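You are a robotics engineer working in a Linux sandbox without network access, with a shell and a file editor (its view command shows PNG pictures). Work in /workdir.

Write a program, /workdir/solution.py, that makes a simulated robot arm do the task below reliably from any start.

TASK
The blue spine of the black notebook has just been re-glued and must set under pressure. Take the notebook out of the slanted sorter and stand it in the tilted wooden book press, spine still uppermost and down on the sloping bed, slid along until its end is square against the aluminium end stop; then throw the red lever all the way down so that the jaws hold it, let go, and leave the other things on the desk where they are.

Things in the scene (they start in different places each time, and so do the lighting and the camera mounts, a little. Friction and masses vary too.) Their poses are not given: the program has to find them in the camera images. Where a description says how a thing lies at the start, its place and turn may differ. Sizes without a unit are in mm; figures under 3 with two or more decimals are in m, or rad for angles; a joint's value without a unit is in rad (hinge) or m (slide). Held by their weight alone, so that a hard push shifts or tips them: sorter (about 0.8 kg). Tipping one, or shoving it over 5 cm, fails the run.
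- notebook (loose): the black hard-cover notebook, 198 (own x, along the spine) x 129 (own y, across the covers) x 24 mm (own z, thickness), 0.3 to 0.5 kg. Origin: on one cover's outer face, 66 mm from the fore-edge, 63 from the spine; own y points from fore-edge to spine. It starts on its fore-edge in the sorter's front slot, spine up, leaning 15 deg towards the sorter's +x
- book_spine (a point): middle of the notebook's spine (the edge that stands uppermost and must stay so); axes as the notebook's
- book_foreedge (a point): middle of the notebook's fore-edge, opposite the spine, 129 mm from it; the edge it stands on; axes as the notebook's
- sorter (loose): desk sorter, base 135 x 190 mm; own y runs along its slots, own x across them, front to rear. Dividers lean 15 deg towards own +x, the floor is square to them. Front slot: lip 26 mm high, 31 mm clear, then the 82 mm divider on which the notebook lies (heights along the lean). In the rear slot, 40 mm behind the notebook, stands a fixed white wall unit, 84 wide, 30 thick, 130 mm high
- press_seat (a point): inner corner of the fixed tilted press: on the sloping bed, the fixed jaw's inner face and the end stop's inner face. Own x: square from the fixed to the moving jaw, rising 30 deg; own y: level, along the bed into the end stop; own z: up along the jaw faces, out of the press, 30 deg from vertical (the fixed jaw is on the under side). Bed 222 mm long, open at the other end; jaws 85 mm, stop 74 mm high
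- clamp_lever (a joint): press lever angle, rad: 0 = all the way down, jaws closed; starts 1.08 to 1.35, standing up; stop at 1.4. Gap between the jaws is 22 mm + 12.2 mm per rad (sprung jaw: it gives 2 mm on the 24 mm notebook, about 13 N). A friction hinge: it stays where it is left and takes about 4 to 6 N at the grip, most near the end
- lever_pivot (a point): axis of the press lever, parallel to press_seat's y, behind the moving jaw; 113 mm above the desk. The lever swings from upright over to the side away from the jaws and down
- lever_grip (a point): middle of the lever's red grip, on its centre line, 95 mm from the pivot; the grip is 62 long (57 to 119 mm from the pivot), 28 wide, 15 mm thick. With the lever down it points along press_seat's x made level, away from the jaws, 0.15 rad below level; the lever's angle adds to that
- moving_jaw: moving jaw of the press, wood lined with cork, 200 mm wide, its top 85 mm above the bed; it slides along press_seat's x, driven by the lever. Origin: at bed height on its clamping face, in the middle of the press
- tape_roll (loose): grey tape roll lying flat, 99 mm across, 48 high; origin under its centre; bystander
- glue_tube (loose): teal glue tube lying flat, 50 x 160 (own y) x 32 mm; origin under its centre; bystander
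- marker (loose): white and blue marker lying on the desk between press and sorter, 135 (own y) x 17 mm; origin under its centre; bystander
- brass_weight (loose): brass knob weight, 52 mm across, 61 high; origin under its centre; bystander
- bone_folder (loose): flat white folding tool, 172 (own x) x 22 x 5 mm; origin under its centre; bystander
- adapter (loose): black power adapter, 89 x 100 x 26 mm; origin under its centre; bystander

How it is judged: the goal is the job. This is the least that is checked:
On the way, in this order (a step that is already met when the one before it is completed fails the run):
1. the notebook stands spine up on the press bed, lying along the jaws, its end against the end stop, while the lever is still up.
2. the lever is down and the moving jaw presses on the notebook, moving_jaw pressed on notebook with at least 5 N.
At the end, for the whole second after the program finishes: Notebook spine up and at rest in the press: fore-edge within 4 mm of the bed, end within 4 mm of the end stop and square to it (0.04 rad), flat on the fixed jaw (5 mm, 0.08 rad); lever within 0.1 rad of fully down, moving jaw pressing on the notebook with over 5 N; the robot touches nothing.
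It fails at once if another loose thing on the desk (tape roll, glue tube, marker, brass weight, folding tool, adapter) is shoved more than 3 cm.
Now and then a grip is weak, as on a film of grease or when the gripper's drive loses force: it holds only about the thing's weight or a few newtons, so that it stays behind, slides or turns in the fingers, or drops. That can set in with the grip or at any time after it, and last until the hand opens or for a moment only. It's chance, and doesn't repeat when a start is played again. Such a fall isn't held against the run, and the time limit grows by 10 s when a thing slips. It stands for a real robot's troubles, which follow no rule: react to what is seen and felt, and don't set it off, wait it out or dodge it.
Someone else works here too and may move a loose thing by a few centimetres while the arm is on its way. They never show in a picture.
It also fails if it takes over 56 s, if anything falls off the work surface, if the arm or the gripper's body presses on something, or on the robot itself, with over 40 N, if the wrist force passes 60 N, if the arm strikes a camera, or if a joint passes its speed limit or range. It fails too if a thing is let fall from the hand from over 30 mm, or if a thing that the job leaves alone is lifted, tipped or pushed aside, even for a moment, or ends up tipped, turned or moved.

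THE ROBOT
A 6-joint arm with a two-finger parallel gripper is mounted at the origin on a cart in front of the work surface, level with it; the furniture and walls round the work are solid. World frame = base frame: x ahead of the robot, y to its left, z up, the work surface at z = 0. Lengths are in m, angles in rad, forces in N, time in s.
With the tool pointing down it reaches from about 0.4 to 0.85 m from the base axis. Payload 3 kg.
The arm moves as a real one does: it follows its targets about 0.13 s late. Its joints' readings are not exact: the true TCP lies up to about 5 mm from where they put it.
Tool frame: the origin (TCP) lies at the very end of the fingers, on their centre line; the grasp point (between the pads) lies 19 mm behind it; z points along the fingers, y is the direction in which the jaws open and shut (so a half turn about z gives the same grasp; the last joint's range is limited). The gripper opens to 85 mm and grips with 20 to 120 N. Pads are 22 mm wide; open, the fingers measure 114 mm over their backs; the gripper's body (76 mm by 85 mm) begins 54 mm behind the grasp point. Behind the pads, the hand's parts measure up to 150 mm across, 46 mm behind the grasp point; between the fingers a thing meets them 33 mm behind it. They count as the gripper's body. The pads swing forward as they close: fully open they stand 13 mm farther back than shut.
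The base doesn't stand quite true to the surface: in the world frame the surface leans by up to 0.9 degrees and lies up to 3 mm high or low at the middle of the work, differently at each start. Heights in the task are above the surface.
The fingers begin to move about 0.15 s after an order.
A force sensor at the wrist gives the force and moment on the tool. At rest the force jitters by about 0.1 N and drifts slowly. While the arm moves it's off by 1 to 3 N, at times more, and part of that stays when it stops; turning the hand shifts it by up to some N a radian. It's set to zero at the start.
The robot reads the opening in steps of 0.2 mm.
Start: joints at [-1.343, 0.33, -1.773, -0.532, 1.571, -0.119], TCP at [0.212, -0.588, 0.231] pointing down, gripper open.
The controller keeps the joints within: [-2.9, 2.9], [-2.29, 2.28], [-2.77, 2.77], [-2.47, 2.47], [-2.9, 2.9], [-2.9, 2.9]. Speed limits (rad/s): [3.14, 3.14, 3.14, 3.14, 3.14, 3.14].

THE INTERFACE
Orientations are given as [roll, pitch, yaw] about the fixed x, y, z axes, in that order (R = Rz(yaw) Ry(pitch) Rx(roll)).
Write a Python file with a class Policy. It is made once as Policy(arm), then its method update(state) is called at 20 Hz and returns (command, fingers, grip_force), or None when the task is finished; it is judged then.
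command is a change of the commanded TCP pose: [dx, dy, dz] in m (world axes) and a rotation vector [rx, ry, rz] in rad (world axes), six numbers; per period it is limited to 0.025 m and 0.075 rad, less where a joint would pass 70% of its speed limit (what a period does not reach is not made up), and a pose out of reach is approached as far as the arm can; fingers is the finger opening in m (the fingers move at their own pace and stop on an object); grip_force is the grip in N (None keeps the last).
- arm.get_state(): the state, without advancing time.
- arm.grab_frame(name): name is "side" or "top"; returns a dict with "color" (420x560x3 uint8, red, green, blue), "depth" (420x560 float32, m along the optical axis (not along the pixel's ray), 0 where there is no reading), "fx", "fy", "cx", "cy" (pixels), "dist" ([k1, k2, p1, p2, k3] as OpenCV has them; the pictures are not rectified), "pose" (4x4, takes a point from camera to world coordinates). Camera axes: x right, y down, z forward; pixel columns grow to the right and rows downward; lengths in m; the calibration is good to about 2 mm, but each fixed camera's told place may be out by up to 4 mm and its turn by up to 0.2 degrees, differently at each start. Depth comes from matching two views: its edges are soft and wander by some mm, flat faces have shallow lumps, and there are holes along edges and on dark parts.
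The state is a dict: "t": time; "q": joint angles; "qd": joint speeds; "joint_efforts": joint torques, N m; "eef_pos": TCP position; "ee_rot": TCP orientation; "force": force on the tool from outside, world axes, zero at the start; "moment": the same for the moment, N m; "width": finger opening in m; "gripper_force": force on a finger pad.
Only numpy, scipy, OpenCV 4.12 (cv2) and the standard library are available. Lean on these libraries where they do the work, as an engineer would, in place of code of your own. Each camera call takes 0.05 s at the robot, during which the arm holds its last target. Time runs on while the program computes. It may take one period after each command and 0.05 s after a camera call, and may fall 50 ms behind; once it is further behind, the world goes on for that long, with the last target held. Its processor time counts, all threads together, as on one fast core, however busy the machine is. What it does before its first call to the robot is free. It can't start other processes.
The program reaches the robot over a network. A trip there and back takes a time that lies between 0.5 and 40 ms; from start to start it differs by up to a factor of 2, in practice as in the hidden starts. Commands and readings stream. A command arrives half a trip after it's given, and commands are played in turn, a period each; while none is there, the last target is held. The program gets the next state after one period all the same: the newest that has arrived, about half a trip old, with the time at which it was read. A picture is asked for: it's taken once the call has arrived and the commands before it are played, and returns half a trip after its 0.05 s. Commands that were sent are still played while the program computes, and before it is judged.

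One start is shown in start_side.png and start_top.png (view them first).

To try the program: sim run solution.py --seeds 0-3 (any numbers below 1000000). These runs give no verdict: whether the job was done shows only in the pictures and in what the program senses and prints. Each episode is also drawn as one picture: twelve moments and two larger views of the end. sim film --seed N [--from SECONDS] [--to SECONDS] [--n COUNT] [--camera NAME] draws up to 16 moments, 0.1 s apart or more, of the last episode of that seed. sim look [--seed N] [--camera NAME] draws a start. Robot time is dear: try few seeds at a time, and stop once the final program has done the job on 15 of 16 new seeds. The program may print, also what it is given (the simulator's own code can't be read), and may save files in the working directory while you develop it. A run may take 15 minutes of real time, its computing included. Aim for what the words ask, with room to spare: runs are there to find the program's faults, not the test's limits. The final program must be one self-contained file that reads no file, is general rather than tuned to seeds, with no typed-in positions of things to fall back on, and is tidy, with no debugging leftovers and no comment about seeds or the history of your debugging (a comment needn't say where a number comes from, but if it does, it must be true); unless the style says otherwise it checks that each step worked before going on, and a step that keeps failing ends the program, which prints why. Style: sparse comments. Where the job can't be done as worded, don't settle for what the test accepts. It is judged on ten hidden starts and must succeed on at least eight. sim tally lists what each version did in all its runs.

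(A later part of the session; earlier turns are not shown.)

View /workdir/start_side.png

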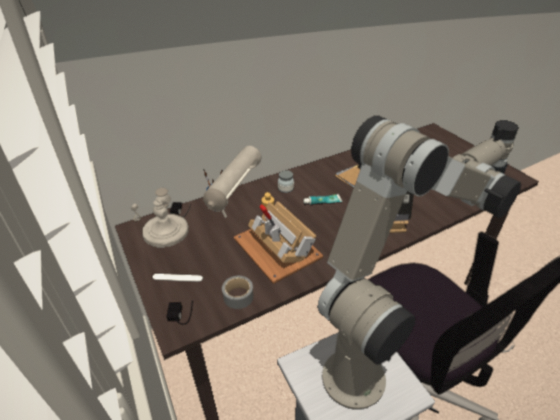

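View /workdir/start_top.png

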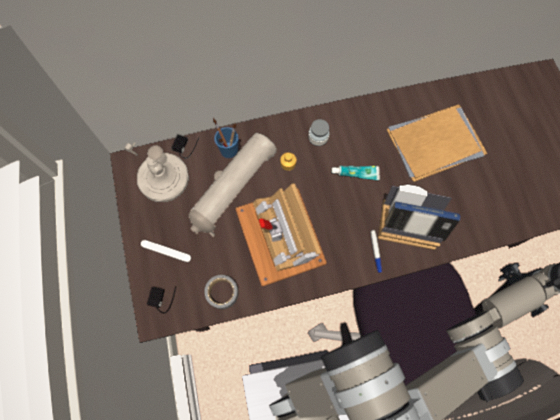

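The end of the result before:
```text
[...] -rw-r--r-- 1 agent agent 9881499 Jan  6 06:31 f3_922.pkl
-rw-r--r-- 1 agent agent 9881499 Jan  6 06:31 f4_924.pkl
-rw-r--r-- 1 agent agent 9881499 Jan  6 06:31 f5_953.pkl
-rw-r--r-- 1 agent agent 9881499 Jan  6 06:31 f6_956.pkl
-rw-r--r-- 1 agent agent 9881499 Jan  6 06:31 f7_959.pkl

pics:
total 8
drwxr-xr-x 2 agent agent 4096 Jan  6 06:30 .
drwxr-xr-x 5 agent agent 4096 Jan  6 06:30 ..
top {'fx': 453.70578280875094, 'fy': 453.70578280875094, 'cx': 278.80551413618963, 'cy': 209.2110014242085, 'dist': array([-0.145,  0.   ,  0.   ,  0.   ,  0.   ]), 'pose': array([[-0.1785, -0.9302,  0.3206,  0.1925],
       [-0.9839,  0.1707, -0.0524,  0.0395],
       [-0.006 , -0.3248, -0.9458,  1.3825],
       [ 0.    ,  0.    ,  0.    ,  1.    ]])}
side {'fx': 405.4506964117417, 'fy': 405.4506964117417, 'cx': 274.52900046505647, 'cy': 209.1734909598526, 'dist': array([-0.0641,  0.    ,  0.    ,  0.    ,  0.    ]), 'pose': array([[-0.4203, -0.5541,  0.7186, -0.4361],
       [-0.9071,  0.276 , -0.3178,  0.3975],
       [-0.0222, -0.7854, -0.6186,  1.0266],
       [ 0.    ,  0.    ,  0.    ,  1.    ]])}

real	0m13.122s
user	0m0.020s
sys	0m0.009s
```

```bash
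cd /workdir; cat > dev/v.py <<'E'
import pickle,glob,numpy as np,cv2
np.set_printoptions(precision=4,suppress=True,linewidth=150)
def load(i): return pickle.load(open(glob.glob('/workdir/data/f%d_*'%i)[0],'rb'))
def cloud(f,depth=None):
    d=f['depth'] if depth is None else depth
    K=np.array([[f['fx'],0,f['cx']],[0,f['fy'],f['cy']],[0,0,1]])
    u,v=np.meshgrid(np.arange(560.),np.arange(420.))
    r=cv2.undistortPoints(np.stack([u,v],-1).reshape(-1,1,2),K,f['dist']).reshape(420,560,2)
    P=np.concatenate([r,np.ones((420,560,1))],-1)*d[...,None]
    return P@f['pose'][:3,:3].T+f['pose'][:3,3]
E
cat > dev/a.py <<'E'
from v import *
ims=[]
for i in range(8):
    st,fr=load(i); ims.append(cv2.resize(fr['top'][0]['color'][70:320,150:520,::-1],None,fx=1.4,fy=1.4,interpolation=cv2.INTER_CUBIC))
ims.append(ims[0]*0)
cv2.imwrite('pics/a.png',np.vstack([np.hstack(ims[i:i+3]) for i in (0,3,6)]))
st,fr=load(0)
f=fr['top'][0]; P=cloud(f)
z=cv2.applyColorMap(np.clip((P[...,2]+.02)/.25*255,0,255).astype(np.uint8),cv2.COLORMAP_TURBO); z[f['depth']==0]=0
up=lambda a,m:cv2.resize(a,None,fx=6,fy=6,interpolation=m)
cv2.imwrite('pics/b.png',np.vstack([up(f['color'][170:300,220:480,::-1],cv2.INTER_CUBIC),up(z[170:300,220:480],0)]))
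f=fr['side'][0]; P=cloud(f)
z=cv2.applyColorMap(np.clip((P[...,2]+.02)/.25*255,0,255).astype(np.uint8),cv2.COLORMAP_TURBO); z[f['depth']==0]=0
up=lambda a,m:cv2.resize(a,None,fx=7,fy=7,interpolation=m)
cv2.imwrite('pics/c.png',np.hstack([up(f['color'][180:295,225:335,::-1],cv2.INTER_CUBIC),up(z[180:295,225:335],0)]))
E
python3 dev/a.py
```

View /workdir/pics/a.png

View /workdir/pics/b.png

View /workdir/pics/c.png

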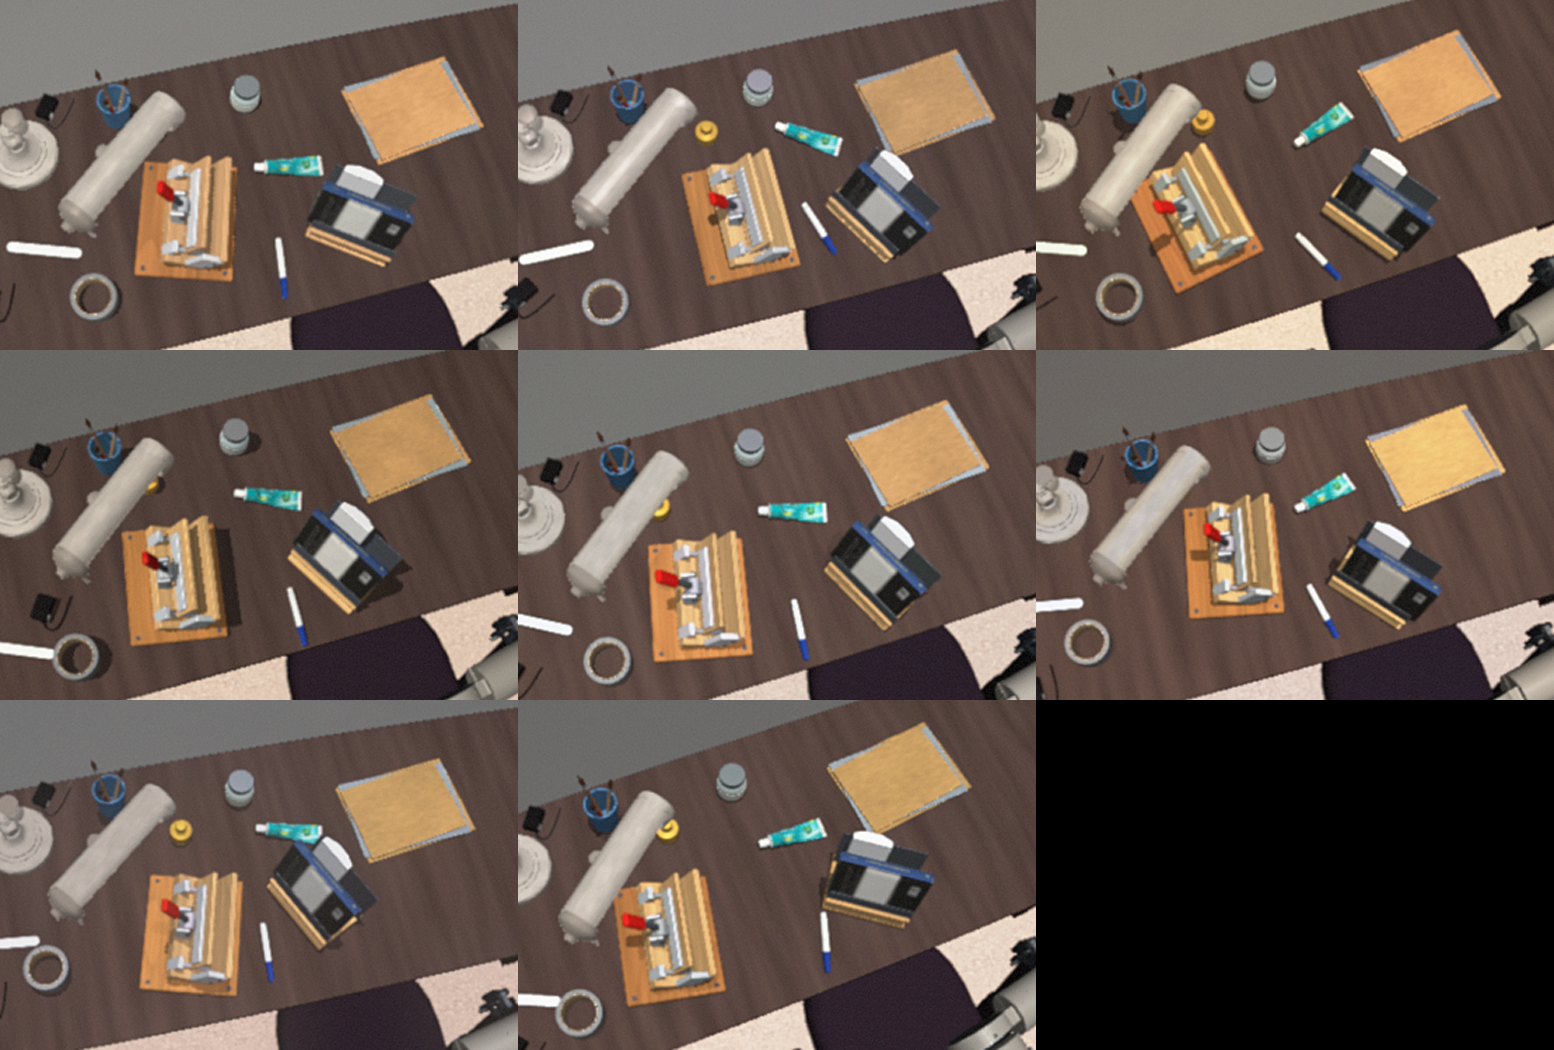

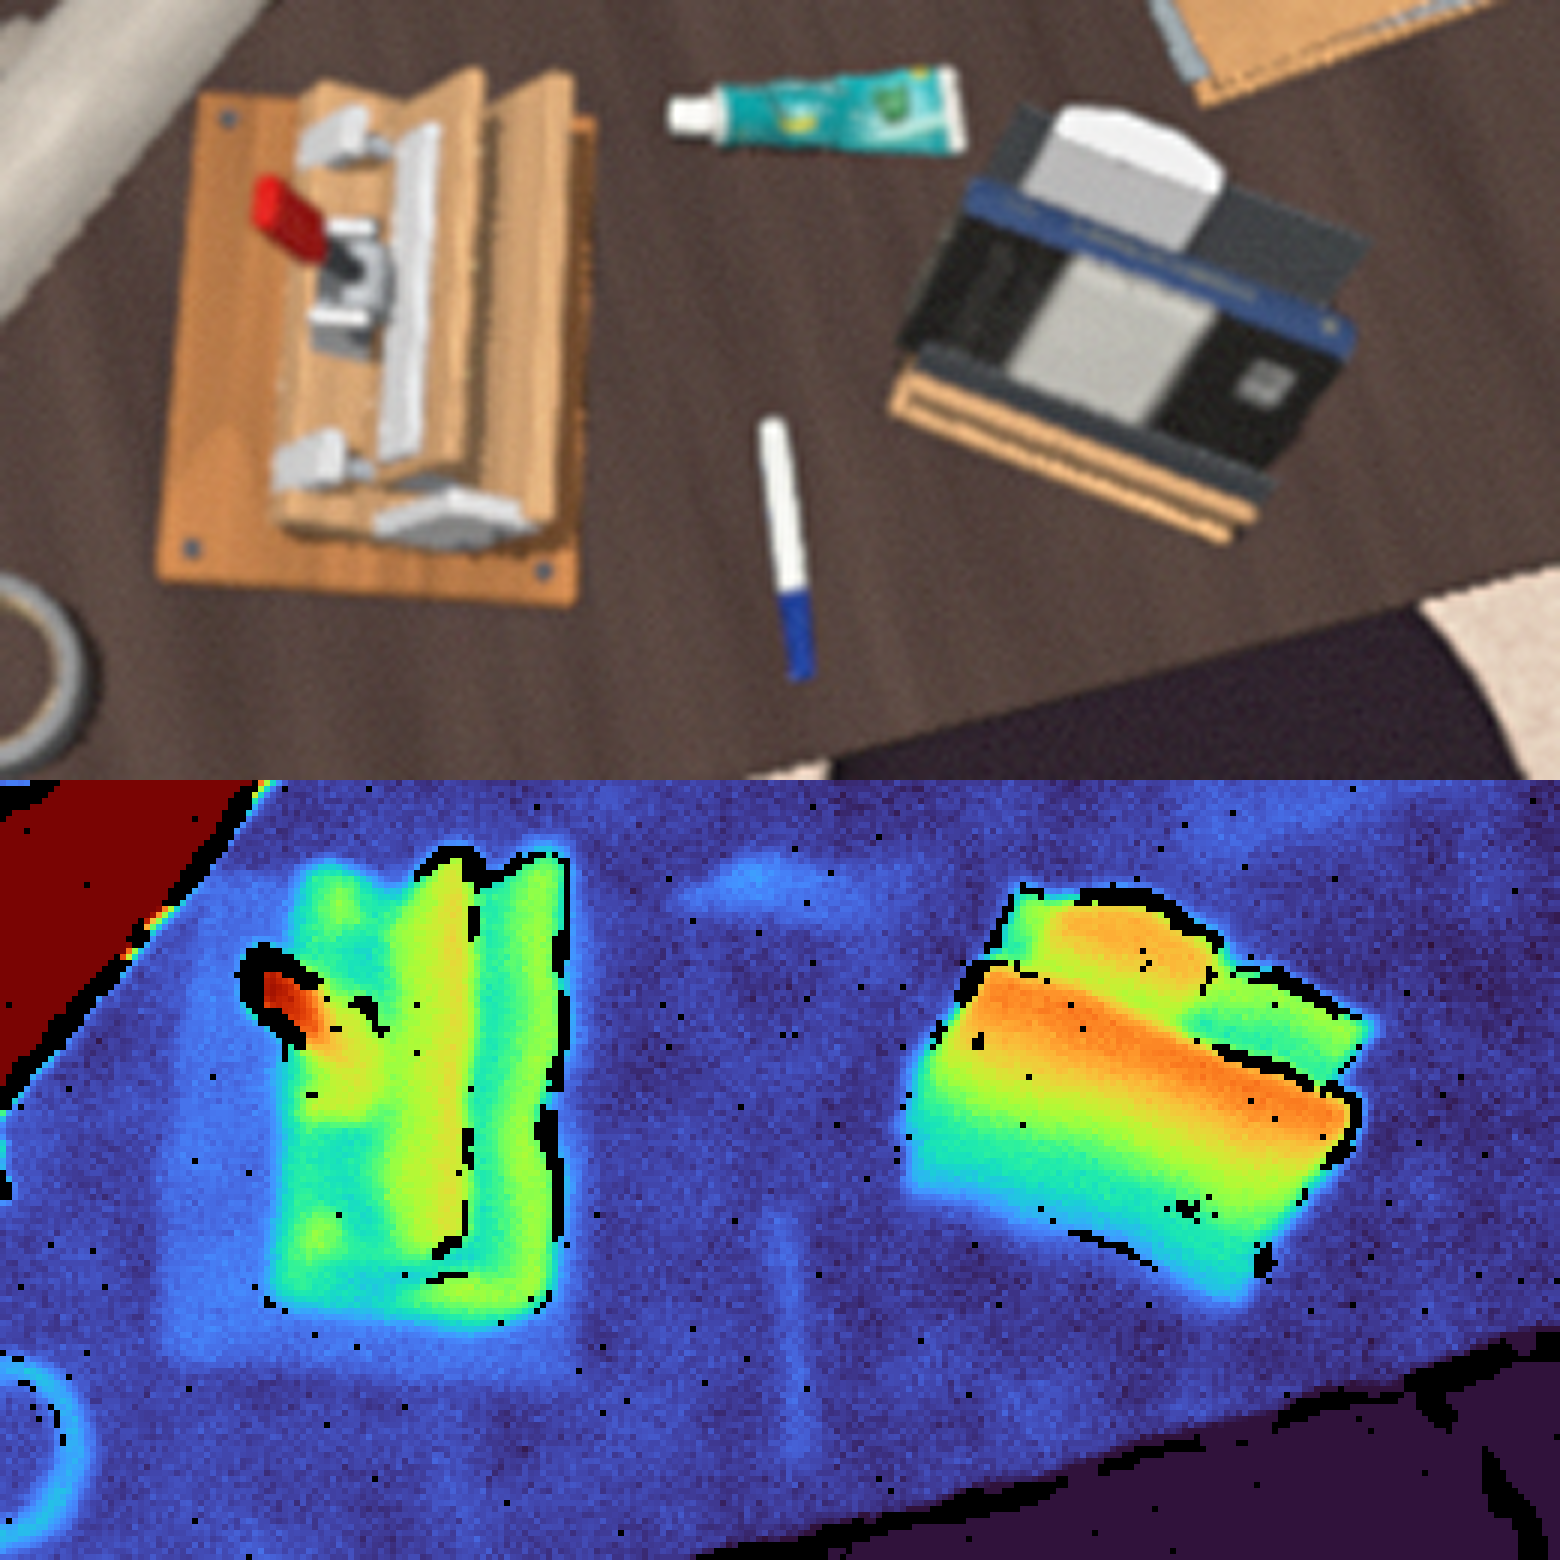

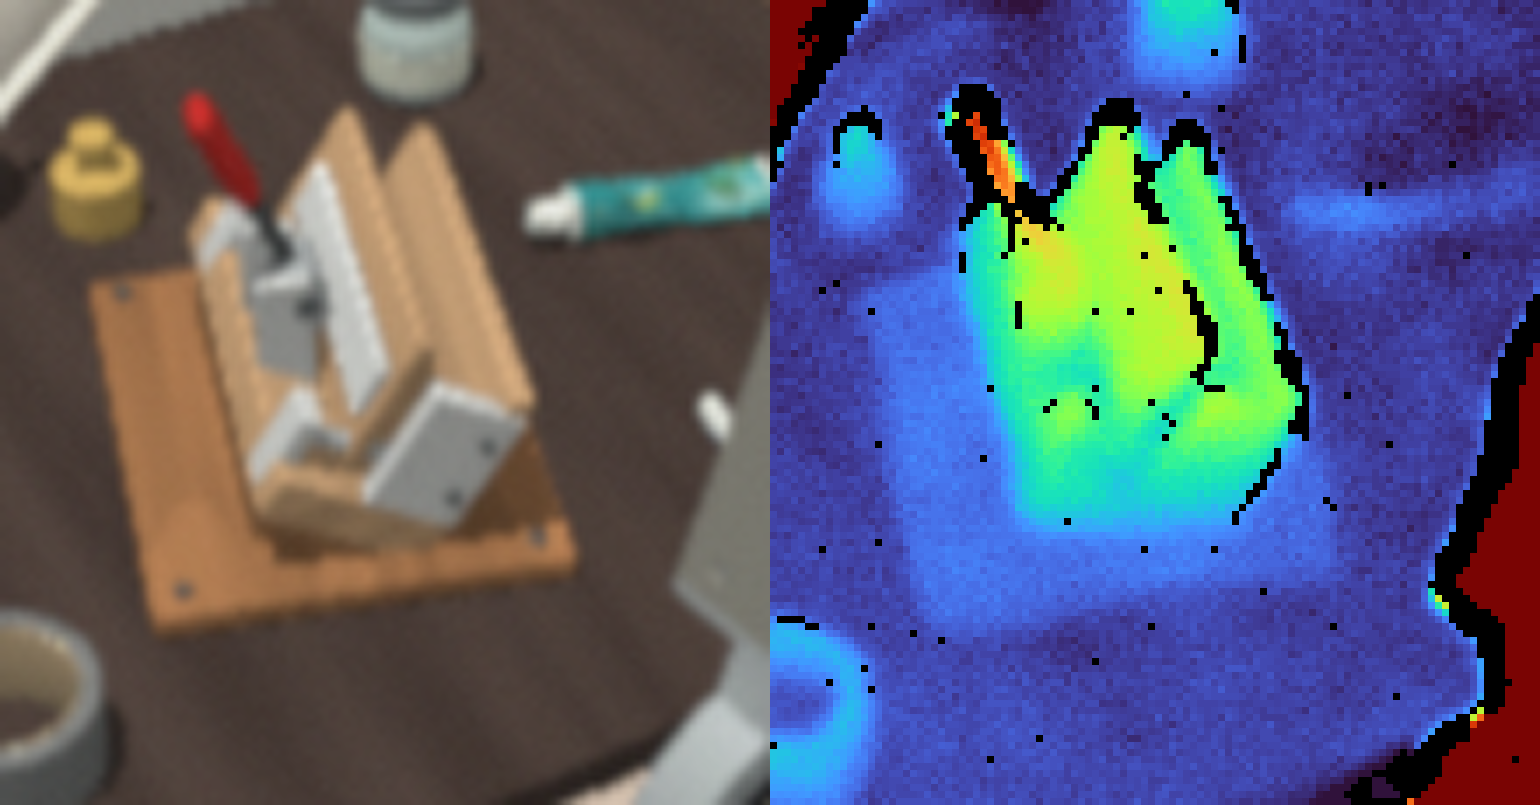

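```bash
cd /workdir; cat > dev/b.py <<'E'
from v import *
def plot(P,C,ax,lim,sc,name=None,grid=.05,r=1,order=None):
    (a0,a1),(b0,b1)=lim
    W,H=int((a1-a0)*sc),int((b1-b0)*sc)
    im=np.full((H,W,3),(90,60,40),np.uint8)
    a=P[:,ax[0]];b=P[:,ax[1]]
    o=np.argsort(P[:,3-sum(ax)] if order is None else order)
    u=((a-a0)*sc).astype(int)[o];v=((b1-b)*sc).astype(int)[o];C=C[o]
    m=(u>=r)&(u<W-r)&(v>=r)&(v<H-r)
    for uu,vv,c in zip(u[m],v[m],C[m]): im[vv-r:vv+r+1,uu-r:uu+r+1]=c[::-1]
    for x in np.arange(np.ceil(a0/grid)*grid,a1,grid):
        k=int((x-a0)*sc); im[::3,k]=(0,255,0); cv2.putText(im,'%d'%round(x*1000),(k+2,12),0,.4,(255,255,255))
    for x in np.arange(np.ceil(b0/grid)*grid,b1,grid):
        k=min(H-1,int((b1-x)*sc)); im[k,::3]=(0,255,0); cv2.putText(im,'%d'%round(x*1000),(2,k-2),0,.4,(255,255,255))
    return im
if __name__=='__main__':
    st,fr=load(0)
    Ps=[];Cs=[]
    for n in fr:
        f=fr[n][0];P=cloud(f);m=(f['depth']>0)&(P[...,2]>-.05)&(P[...,0]>.3)&(P[...,1]<.7)
        Ps.append(P[m]);Cs.append(f['color'][m])
    P=np.vstack(Ps);C=np.vstack(Cs)
    a=plot(P,C,(1,0),((-.7,.7),(.25,1.1)),1000,grid=.1)
    b=plot(P,C,(1,2),((-.7,.7),(-.05,.65)),1000,grid=.1,order=-P[:,0])
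    cv2.imwrite('pics/a.png',np.vstack([a,b]))
    for i in range(8):
        st,fr=load(i)
        print(i,fr['top'][0]['pose'][:3,3],fr['side'][0]['pose'][:3,3],fr['top'][0]['fx'],fr['top'][0]['dist'][0])
        for n in fr:
            d=np.array([f['depth'] for f in fr[n]])[:,200:280,330:360 if n=='top' else 335]
            print('  ',n,np.median(d.std(0,ddof=1)),cv2.blur(d[0]-d[1],(7,7)).std())
E
python3 dev/b.py
```

View /workdir/pics/a.png

```text
0 [0.1925 0.0395 1.3825] [-0.4361  0.3975  1.0266] 453.70578280875094 -0.1449717496134467
   top 0.002777263 0.021098057
   side 0.002707884 0.12276329
1 [0.1737 0.0265 1.3897] [-0.452   0.3972  1.018 ] 453.70578280875094 -0.1449717496134467
   top 0.0030416832 0.0773112
   side 0.0026775096 0.18036367
2 [0.2115 0.0407 1.3808] [-0.4058  0.4121  1.0551] 453.70578280875094 -0.1449717496134467
   top 0.0028342754 0.019951792
   side 0.0030163054 0.14101571
3 [0.1752 0.0184 1.4017] [-0.4171  0.3942  1.039 ] 453.70578280875094 -0.1449717496134467
   top 0.0029214798 0.02730742
   side 0.0036723153 0.10417151
4 [0.2083 0.0417 1.3798] [-0.4205  0.416   1.0543] 453.70578280875094 -0.1449717496134467
   top 0.0028514764 0.017946571
   side 0.003068597 0.070344344
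5 [0.1704 0.0206 1.4031] [-0.4065  0.388   1.0328] 453.70578280875094 -0.1449717496134467
   top 0.002983911 0.022540802
   side 0.0033615301 0.119198084
6 [0.1937 0.0157 1.4095] [-0.4215  0.3964  1.0572] 453.70578280875094 -0.1449717496134467
   top 0.0029265909 0.01967864
   side 0.0037904573 0.146727
7 [0.1866 0.0329 1.3718] [-0.4412  0.3736  1.0123] 453.70578280875094 -0.1449717496134467
   top 0.0028039068 0.021111518
   side 0.0019389783 0.11687824
```

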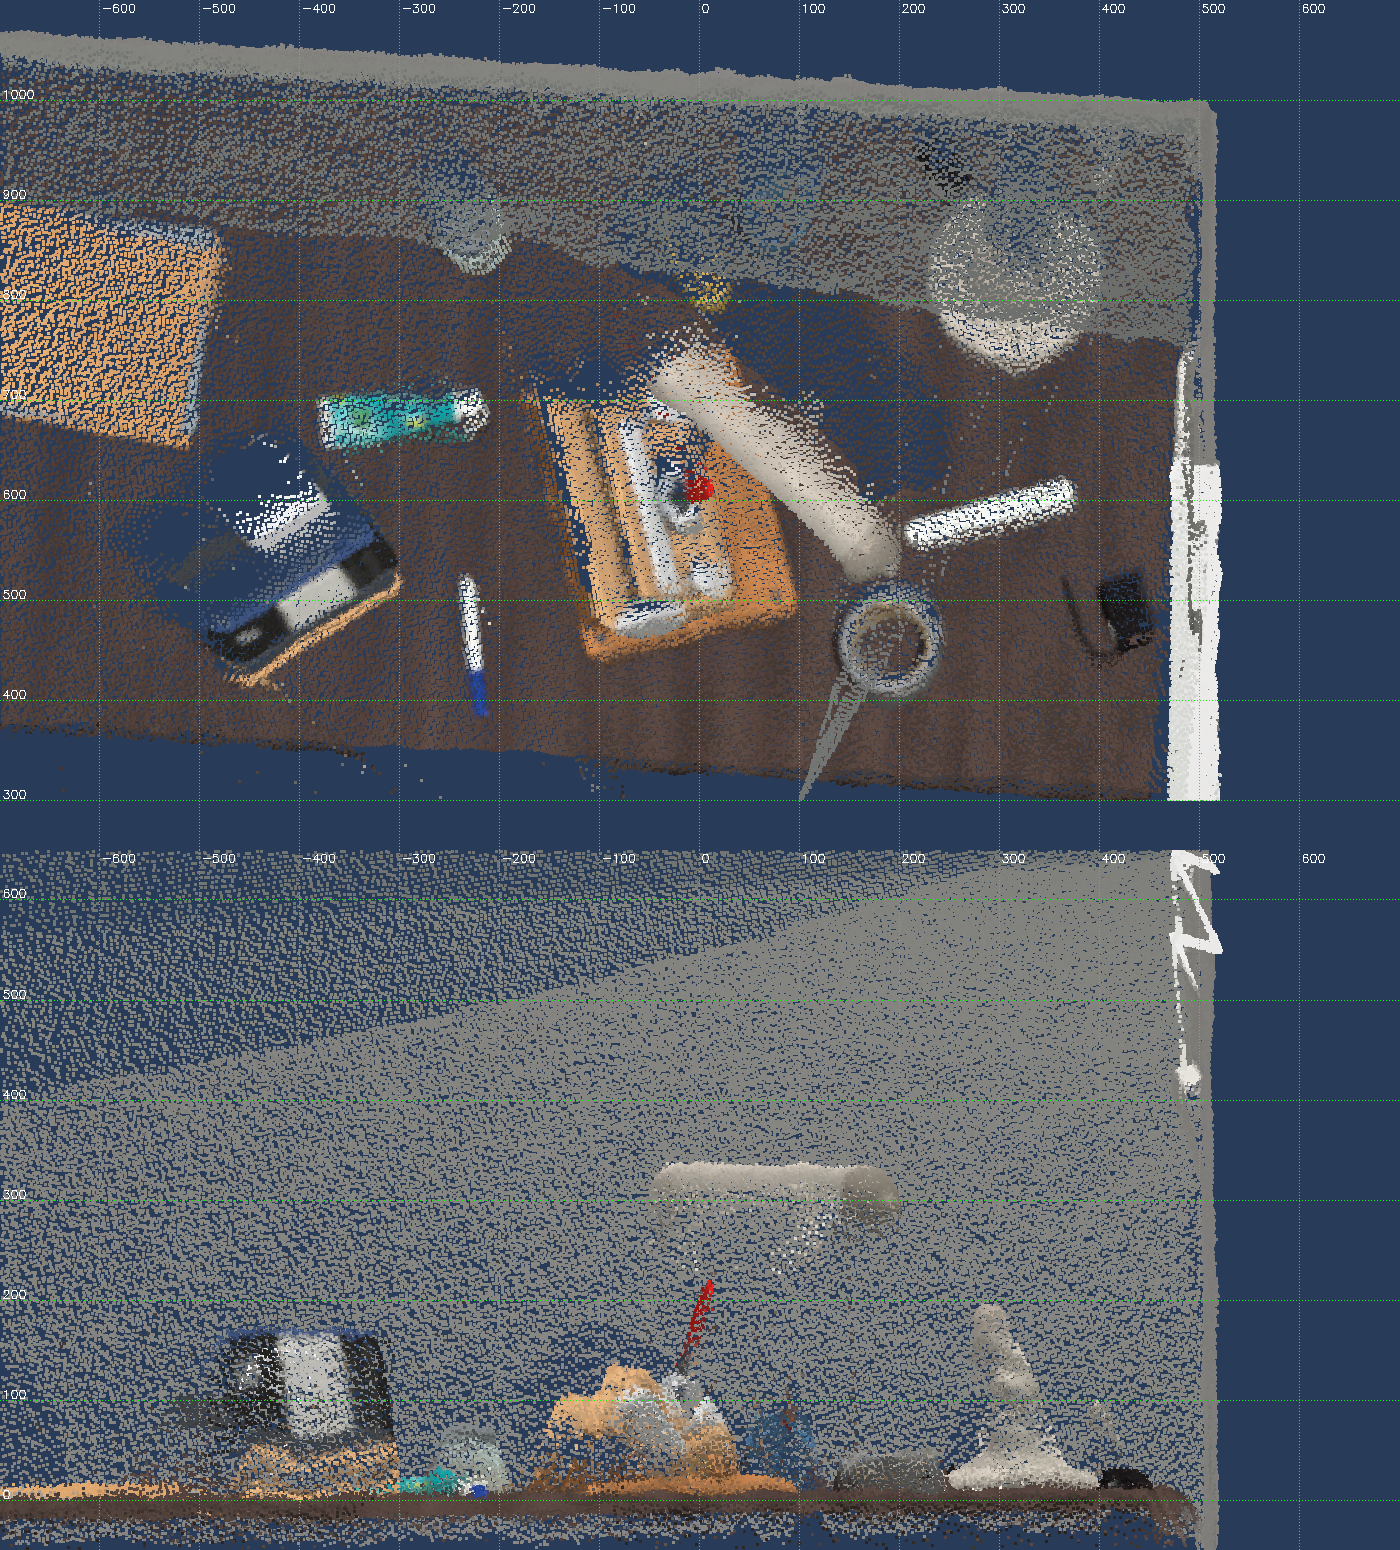

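```bash
cd /workdir; cat > dev/c.py <<'E'
from v import *
from b import plot
from scipy.spatial import cKDTree
from scipy import ndimage
def desk(P,ok):
    Q=P[ok&(abs(P[...,2])<.025)&(P[...,0]>.38)&(P[...,0]<.95)&(P[...,1]<.4)&(P[...,1]>-.7)]
    A=np.c_[Q[:,:2],np.ones(len(Q))];m=np.ones(len(Q),bool)
    for t in (.012,.008,.006,.006,.006):
        c=np.linalg.lstsq(A[m],Q[m,2],rcond=None)[0];m=abs(A@c-Q[:,2])<t
    n=np.array([-c[0],-c[1],1]);n/=np.linalg.norm(n)
    x=np.cross([0,1,0],n);x/=np.linalg.norm(x)
    T=np.eye(4);T[:3,:3]=np.c_[x,np.cross(n,x),n];T[2,3]=c[2]
    return T,c
def prep(fs):
    f=dict(fs[0]);d=np.array([g['depth'] for g in fs]);n=(d>0).sum(0)
    f['depth']=np.where(n>=2,d.sum(0)/np.maximum(n,1),0);f['color']=np.mean([g['color'] for g in fs],0).astype(np.uint8)
    P=cloud(f);T,c=desk(P,f['depth']>0);f['pose']=np.linalg.inv(T)@f['pose'];f['c']=c
    return f
def proj(f,X):
    T=np.linalg.inv(f['pose']);Y=X@T[:3,:3].T+T[:3,3];p=Y[...,:2]/Y[...,2:];r=(p**2).sum(-1,keepdims=True)
    return p*(1+f['dist'][0]*r)*[f['fx'],f['fy']]+[f['cx'],f['cy']]
if __name__=='__main__':
  allP=[];allC=[];ims=[];L=[];LC=[]
  for i in range(8):
    st,fr=load(i);f=prep(fr['top']);g=prep(fr['side']);P=cloud(f);C=f['color'].astype(float)
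    wood=(C[...,0]-C[...,2]>55)&(C[...,0]>110)&(P[...,2]>.0)&(P[...,2]<.16)&(abs(P[...,1])<.25)&(P[...,0]<.8)&(f['depth']>0)
    lab,n=ndimage.label(wood);wood=lab==np.argmax(np.bincount(lab.ravel())[1:])+1
    (cx,cy),(w,h),a=cv2.minAreaRect(P[wood][:,:2].astype(np.float32));a=np.radians(a)
    if w<h:a+=np.pi/2;w,h=h,w
    a=(a+np.pi/2)%np.pi-np.pi/2
    print(i,f['c'],g['c'],np.array([cx,cy,w,h,np.degrees(a)]))
    R=np.array([[np.cos(a),-np.sin(a),0],[np.sin(a),np.cos(a),0],[0,0,1]])
    Q=(P-[cx,cy,0])@R;m=(abs(Q[...,0])<.16)&(abs(Q[...,1])<.15)&(Q[...,2]<.24)&(f['depth']>0)
    allP.append(Q[m]);allC.append(f['color'][m])
    for k in (f,g):
        P=cloud(k);m=(P[...,2]>.2)&(P[...,2]<.6)&(P[...,0]>.42)&(P[...,0]<.95)&(abs(P[...,1]-.1)<.33)&(k['depth']>0)
        L.append(P[m]);LC.append(np.tile(cv2.applyColorMap(np.uint8([[i*34]]),cv2.COLORMAP_JET)[0],(m.sum(),1)))
  P=np.vstack(allP);C=np.vstack(allC)
  m=(abs(P[:,0])<.09)
  a=plot(P,C,(1,0),((-.16,.16),(-.16,.16)),2500,grid=.02)
  b=plot(P[m],C[m],(1,2),((-.16,.16),(-.02,.3)),2500,grid=.02,order=np.random.rand(m.sum()))
  L=np.vstack(L);LC=np.vstack(LC)
  c=plot(L,LC,(1,0),((-.2,.44),(.4,.9)),1250,order=np.random.rand(len(L)))
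  L2=np.c_[(L[:,0]-L[:,1])*.707,(L[:,0]+L[:,1])*.707,L[:,2]]
  d=plot(L2,LC,(1,2),((.3,.94),(.1,.6)),1250,order=np.random.rand(len(L)))
  cv2.imwrite('pics/a.png',np.vstack([np.hstack([a,b])[:,:1598],np.hstack([c[:624],d[:624]])[:,:1598]]))
E
python3 dev/c.py
```

View /workdir/pics/a.png

```text
0 [-0.0012  0.0083 -0.0012] [-0.0049  0.0102  0.0002] [  0.604   -0.0407   0.2816   0.2192 -14.031 ]
1 [ 0.0129  0.0018 -0.0094] [ 0.0111  0.0016 -0.0109] [ 0.5714 -0.1278  0.2799  0.2181  2.5193]
2 [-0.0113  0.0018 -0.0012] [-0.012  -0.0001  0.0085] [ 0.5836  0.0066  0.2735  0.2206 12.815 ]
3 [0.0031 0.0127 0.0043] [ 0.0036  0.0154 -0.0042] [ 0.5575 -0.0111  0.2768  0.2141 -5.8109]
4 [-0.0121 -0.0019  0.0155] [-0.0154 -0.001   0.0064] [ 0.5397 -0.0314  0.2698  0.2176 -9.2854]
5 [-0.0016  0.0122 -0.0066] [0.0016 0.0138 0.003 ] [ 0.6154 -0.083   0.2755  0.2192 -7.9336]
6 [-0.0101  0.0007  0.0135] [-0.0111  0.0046  0.009 ] [  0.5404  -0.0689   0.2788   0.2175 -12.4229]
7 [0.0105 0.0132 0.0018] [ 0.0037  0.0135 -0.0022] [ 0.5587  0.0219  0.2745  0.2174 -7.9483]
```

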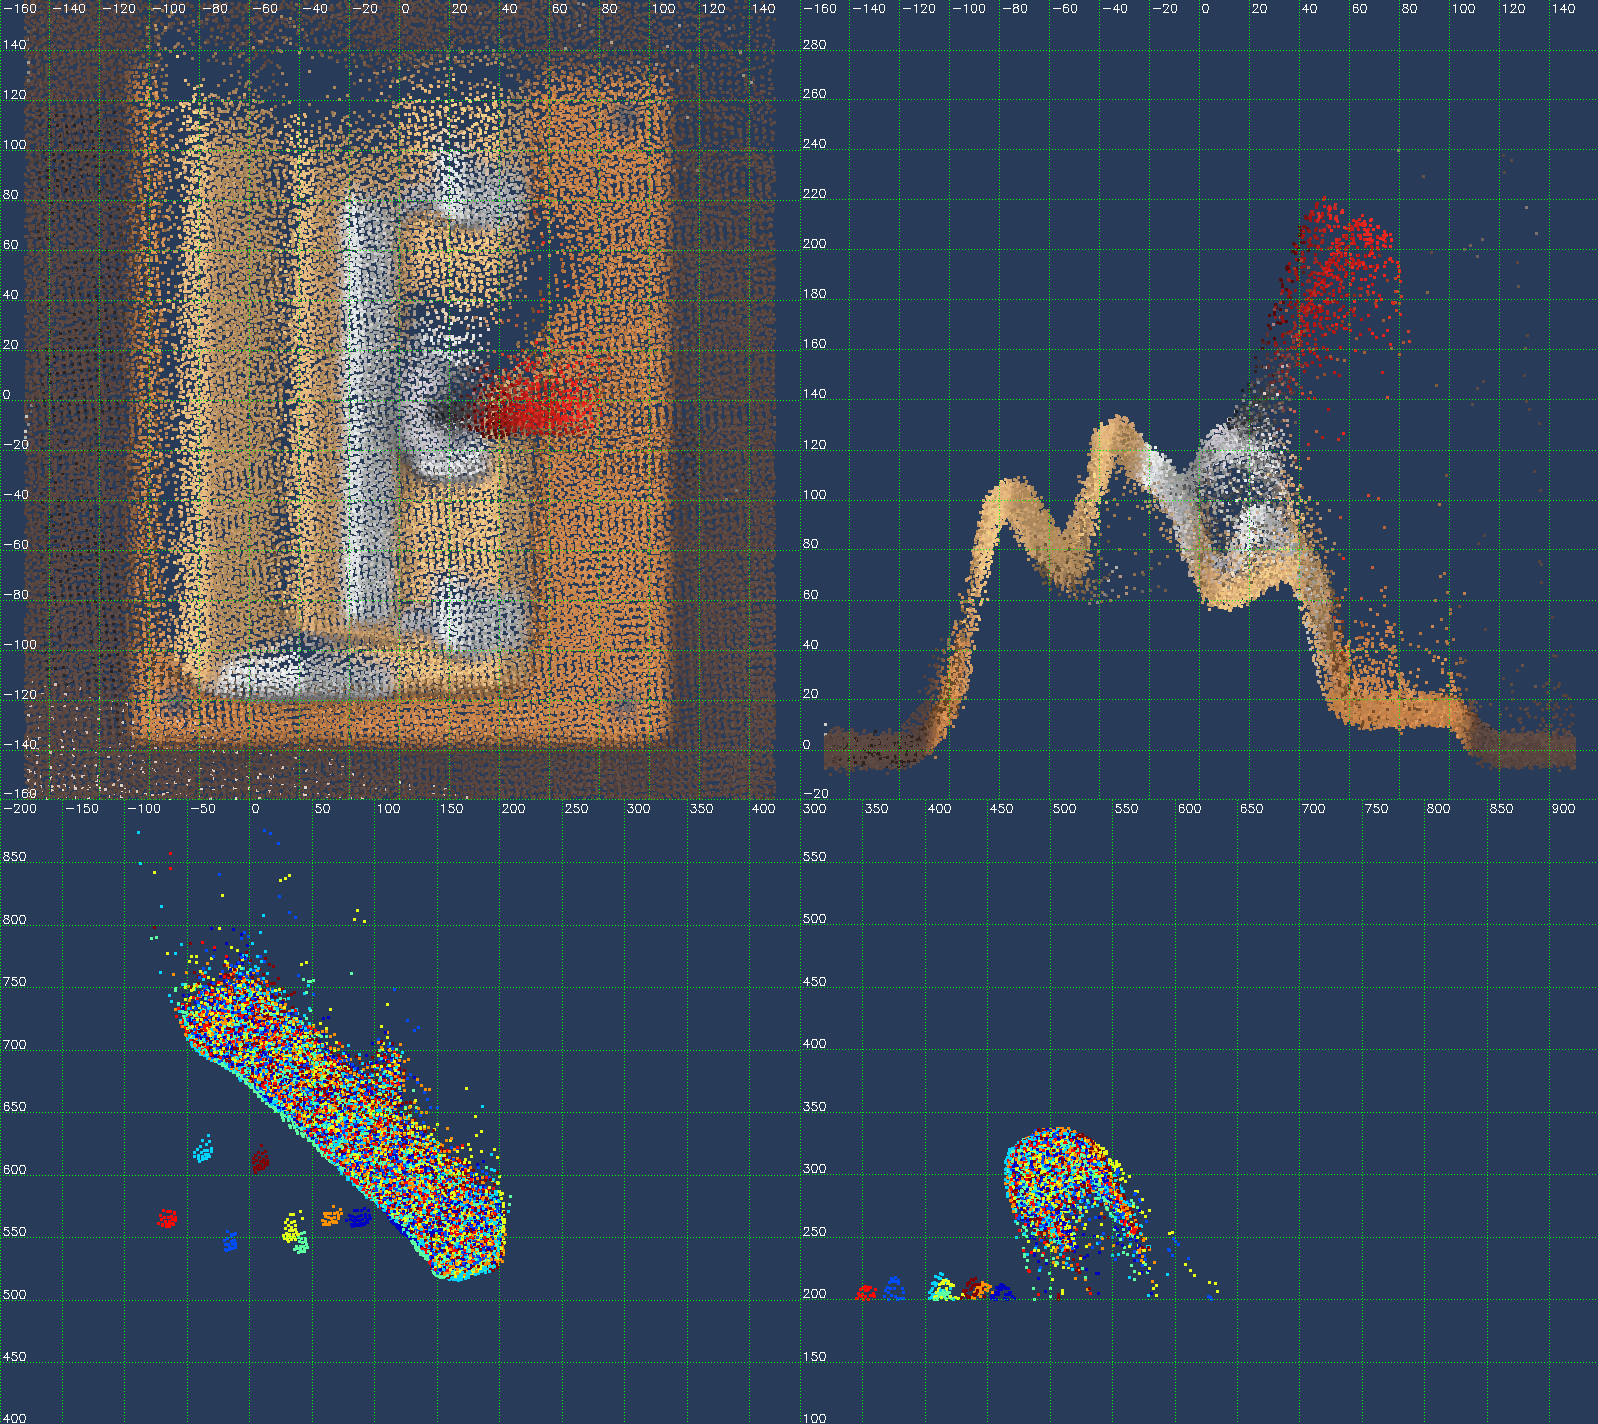

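```bash
cd /workdir; cat > dev/fit.py <<'E'
import os; os.environ['OMP_NUM_THREADS']='1';os.environ['OPENBLAS_NUM_THREADS']='1'
from v import *
from c import prep,proj
from multiprocessing import Pool
from scipy.spatial.transform import Rotation as Ro
cv2.setNumThreads(1)
G=dict(hs=32,pu0=-72,pu1=143,pv0=-240,pv1=30,ph=16,bx1=100,bz=18,by1=2,fj=15,sx0=-8,sx1=48,st=8,sz0=-18,mj=17,my=-111,bar=8,bary=88,bz0=20,bz1=60,gx0=82,gx1=96,gy0=75,gy1=97,gz=38,piv=55,ax0=-14,ax1=14,ay=24,az=14)
names=list(G)
def TT(R,p):
    T=np.eye(4);T[:3,:3]=R;T[:3,3]=p;return T
def boxes(g,pose):
    g=type('G',(),dict(zip(names,g)))
    x,y,yaw,z,lev=pose
    B=TT(Ro.from_euler('z',yaw/200).as_matrix(),[x,y,z]);S=B@TT(Ro.from_euler('y',-np.pi/6).as_matrix(),[0,0,g.hs])
    lev=lev/100;gap=22+12.2*lev
    Pv=B@TT(np.eye(3),[g.piv,g.my,113]);L=Pv@TT(Ro.from_euler('y',-(lev-.15)).as_matrix(),[0,0,0])
    return [(B,[g.pu0,g.pv0,0],[g.pu1,g.pv1,g.ph]),(S,[-g.fj,-222,-g.bz],[g.bx1,g.by1,0]),(S,[-g.fj,-222,0],[0,0,85]),(S,[g.sx0,0,g.sz0],[g.sx1,g.st,74]),
      (S,[gap,g.my-100,0],[gap+g.mj,g.my+100,85]),(S,[gap+g.mj,g.my-g.bary,g.bz0],[gap+g.mj+g.bar,g.my+g.bary,g.bz1]),
      (S,[g.gx0,g.my+g.gy0,0],[g.gx1,g.my+g.gy1,g.gz]),(S,[g.gx0,g.my-g.gy1,0],[g.gx1,g.my-g.gy0,g.gz]),
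      (Pv,[g.ax0,-g.ay,-50],[g.ax1,g.ay,g.az]),(L,[57,-14,-7.5],[119,14,7.5]),(L,[0,-7,-4],[57,7,4])]
SS=3
class View:
    def __init__(s,f,c):
        s.f=f;u,v=proj(f,np.array([c[0],c[1],.07])).astype(int);r=62
        s.u0,s.v0=u-r,v-r;s.n=2*r
        s.img=f['color'][v-r:v+r,u-r:u+r].astype(np.float32)
        K=np.array([[f['fx'],0,f['cx']],[0,f['fy'],f['cy']],[0,0,1]])
        t=(np.arange(2*r*SS)+.5)/SS-.5;U,V=np.meshgrid(t+s.u0,t+s.v0)
        q=cv2.undistortPoints(np.stack([U,V],-1).reshape(-1,1,2),K,f['dist']).reshape(-1,2)
        s.d=(np.c_[q,np.ones(len(q))]@f['pose'][:3,:3].T).astype(np.float32).reshape(s.n*SS,s.n*SS,3);s.o=f['pose'][:3,3]*1000
        P=cloud(f)[v-r:v+r,u-r:u+r];hi=(P[...,2]>.24)&(f['depth'][v-r:v+r,u-r:u+r]>0)
        s.ok=cv2.dilate(hi.astype(np.uint8),np.ones((9,9)))==0
    def ids(s,bx):
        N=s.n*SS;best=np.full((N,N),1e9,np.float32);idx=np.zeros((N,N),int)
        for k,(T,lo,hi) in enumerate(bx):
            c=np.array(np.meshgrid(*zip(lo,hi))).reshape(3,-1).T@T[:3,:3].T+T[:3,3]
            p=(proj(s.f,c/1000)-[s.u0,s.v0])*SS;a=np.clip(p.min(0)-4,0,N).astype(int);b=np.clip(p.max(0)+6,0,N).astype(int);sl=np.s_[a[1]:b[1],a[0]:b[0]]
            o=(s.o-T[:3,3])@T[:3,:3];d=1/(s.d[sl]@T[:3,:3].astype(np.float32))
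            t1=np.float32(lo-o)*d;t2=np.float32(hi-o)*d;tn=np.minimum(t1,t2);tf=np.maximum(t1,t2)
            n=np.maximum(np.maximum(tn[...,0],tn[...,1]),tn[...,2]);fa=np.minimum(np.minimum(tf[...,0],tf[...,1]),tf[...,2])
            h=(n<fa)&(n<best[sl]);best[sl][h]=n[h];idx[sl][h]=1+3*k+tn[h].argmax(-1)
        return idx
    def render(s,g,pose,col=None):
        idx=s.ids(boxes(g,pose))
        if col is None:
            up=cv2.resize(s.img,None,fx=SS,fy=SS);ok=cv2.resize(s.ok.astype(np.uint8),None,fx=SS,fy=SS,interpolation=0)>0
            col=np.zeros((40,3),np.float32)
            for k in np.unique(idx):
                m=(idx==k)&ok
                e=cv2.erode(m.astype(np.uint8),np.ones((4,4)))>0
                if e.sum()>10:m=e
                if m.any():col[k]=np.median(up[m],0)
            s.near=cv2.dilate((idx[1::SS,1::SS]>0).astype(np.uint8),np.ones((7,7)))>0
        return cv2.resize(cv2.GaussianBlur(col[idx],(0,0),.6*SS),(s.n,s.n),interpolation=cv2.INTER_AREA),col
def lin(a):
    k,g,pose,free=a;V=views[k];im,col=V.render(g,pose);m=V.ok&V.near
    r=(im-V.img)[m];w=1/np.sqrt(1+(r**2).sum(1,keepdims=True)/30**2);J=[]
    x=np.r_[g,pose]
    for j in range(len(x)):
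        if (j<len(g) and not free) : J.append(np.zeros(r.size));continue
        e=np.zeros(len(x));e[j]=.8
        J.append((((V.render((x+e)[:-5],(x+e)[-5:],col)[0]-V.render((x-e)[:-5],(x-e)[-5:],col)[0])[m]/1.6)*w).ravel())
    J=np.array(J);r=(r*w).ravel();return J@J.T,J@r,(r**2).mean()
init=[[.604,-.0407,-14],[.5714,-.1278,2.5],[.5836,.0066,12.8],[.5575,-.0111,-5.8],[.5397,-.0314,-9.3],[.6154,-.083,-7.9],[.5404,-.0689,-12.4],[.5587,.0219,-7.9]]
views=[];poses=[]
for i in range(8):
    st,fr=load(i);cx,cy,a=init[i];a=np.radians(a)
    o=np.array([cx,cy])*1000+np.array([[np.cos(a),-np.sin(a)],[np.sin(a),np.cos(a)]])@[-108,-35.5]
    for n in('top','side'):
        views.append(View(prep(fr[n]),(cx,cy)));poses.append([*o,(a+np.pi/2)*200,0,122])
poses=np.array(poses);g=np.array(list(G.values()),float);ng=len(g)
with Pool(4) as p:
  for it in range(26):
    free=it>=8
    out=p.map(lin,[(k,g,poses[k],free) for k in range(16)]);H=np.eye(ng+80)*300.;b=np.zeros(ng+80)
    for k,(h,r,c) in enumerate(out):
        ix=np.r_[np.arange(ng),ng+5*k+np.arange(5)];H[np.ix_(ix,ix)]+=h;b[ix]+=r
        H[ix[-2],ix[-2]]+=3000;b[ix[-2]]+=3000*poses[k,3]
    d=-np.clip(1.5*np.linalg.solve(H,b),-3,3);g+=d[:ng];poses+=d[ng:].reshape(-1,5)
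    print(it,np.mean([o[2] for o in out]),abs(d).max())
print(dict(zip(names,g.round(1).tolist())));print(poses)
pickle.dump((g,poses),open('dev/model.pkl','wb'))
ims=[np.vstack([views[k].img,views[k].render(g,poses[k])[0]]) for k in (0,1,4,5)]
cv2.imwrite('pics/a.png',cv2.resize(np.hstack(ims)[...,::-1],None,fx=3.6,fy=3.6,interpolation=cv2.INTER_CUBIC))
E
time python3 dev/fit.py
```

View /workdir/pics/a.png

```text
0 101.84928 3.0
1 97.96608 2.51217385060688
2 96.09794 2.7083579232328496
3 95.275116 2.084355332560621
4 94.89488 2.4212942438305056
5 94.63341 1.569811760292282
6 94.39421 0.9663621439087204
7 94.34732 0.6624663935819168
8 94.3506 3.0
9 88.15997 3.0
10 82.49234 3.0
11 79.172134 3.0
12 77.14044 3.0
13 75.51611 3.0
14 73.79789 3.0
15 72.578415 3.0
16 71.491 2.4175946739419745
17 70.559235 2.7342117824919403
18 70.014175 2.0930063321041876
19 69.62941 1.808038909052815
20 69.49074 3.0
21 69.22618 3.0
22 69.034386 1.6332059268354535
23 68.90272 1.2869814132828588
24 68.949394 1.275280172738744
25 68.89671 1.2467695316386853
{'hs': 36.8, 'pu0': -73.8, 'pu1': 139.2, 'pv0': -236.7, 'pv1': 29.2, 'ph': 14.3, 'bx1': 82.8, 'bz': 26.5, 'by1': 10.5, 'fj': 15.2, 'sx0': -13.5, 'sx1': 36.2, 'st': 12.2, 'sz0': 2.3, 'mj': 11.1, 'my': -102.9, 'bar': 9.6, 'bary': 84.7, 'bz0': 38.7, 'bz1': 63.5, 'gx0': 67.1, 'gx1': 82.4, 'gy0': 71.7, 'gy1': 98.3, 'gz': 26.6, 'piv': 42.9, 'ax0': -10.0, 'ax1': 24.5, 'ay': 27.0, 'az': 12.1}
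[[ 490.7328  -45.5511  264.8239    0.6329  124.7818]
 [ 480.1147  -41.7849  265.5426    0.4943  133.3804]
 [ 464.4203 -164.3342  322.8303   -1.0216  114.4012]
 [ 466.1191 -165.3605  322.4085    0.7003  119.9356]
 [ 488.6637  -47.4929  359.1348    1.9161  111.2576]
 [ 485.5451  -54.0783  358.3272    0.9852  117.0974]
 [ 447.8317  -33.5403  293.5273   -3.0634  129.5582]
 [ 447.4948  -29.939   294.0128    0.641   134.5264]
 [ 431.9429  -46.8588  282.5449   -2.6851  102.5702]
 [ 436.1465  -47.9627  283.3655    0.0979  112.1891]
 [ 506.2385 -100.4357  286.8507    0.7114  124.1666]
 [ 499.923   -96.5605  287.1608    0.7185  132.9494]
 [ 428.2055  -77.324   271.1384   -1.044   120.3504]
 [ 427.8379  -74.7097  270.114     1.1095  128.7764]
 [ 448.7521    3.8413  286.9799   -1.6081  107.8339]
 [ 445.4527    5.8623  286.3791    0.7882  117.289 ]]
[ WARN:0@37.935] global loadsave.cpp:1063 imwrite_ Unsupported depth image for selected encoder is fallbacked to CV_8U.

real	0m38.080s
user	2m22.160s
sys	0m0.303s
```

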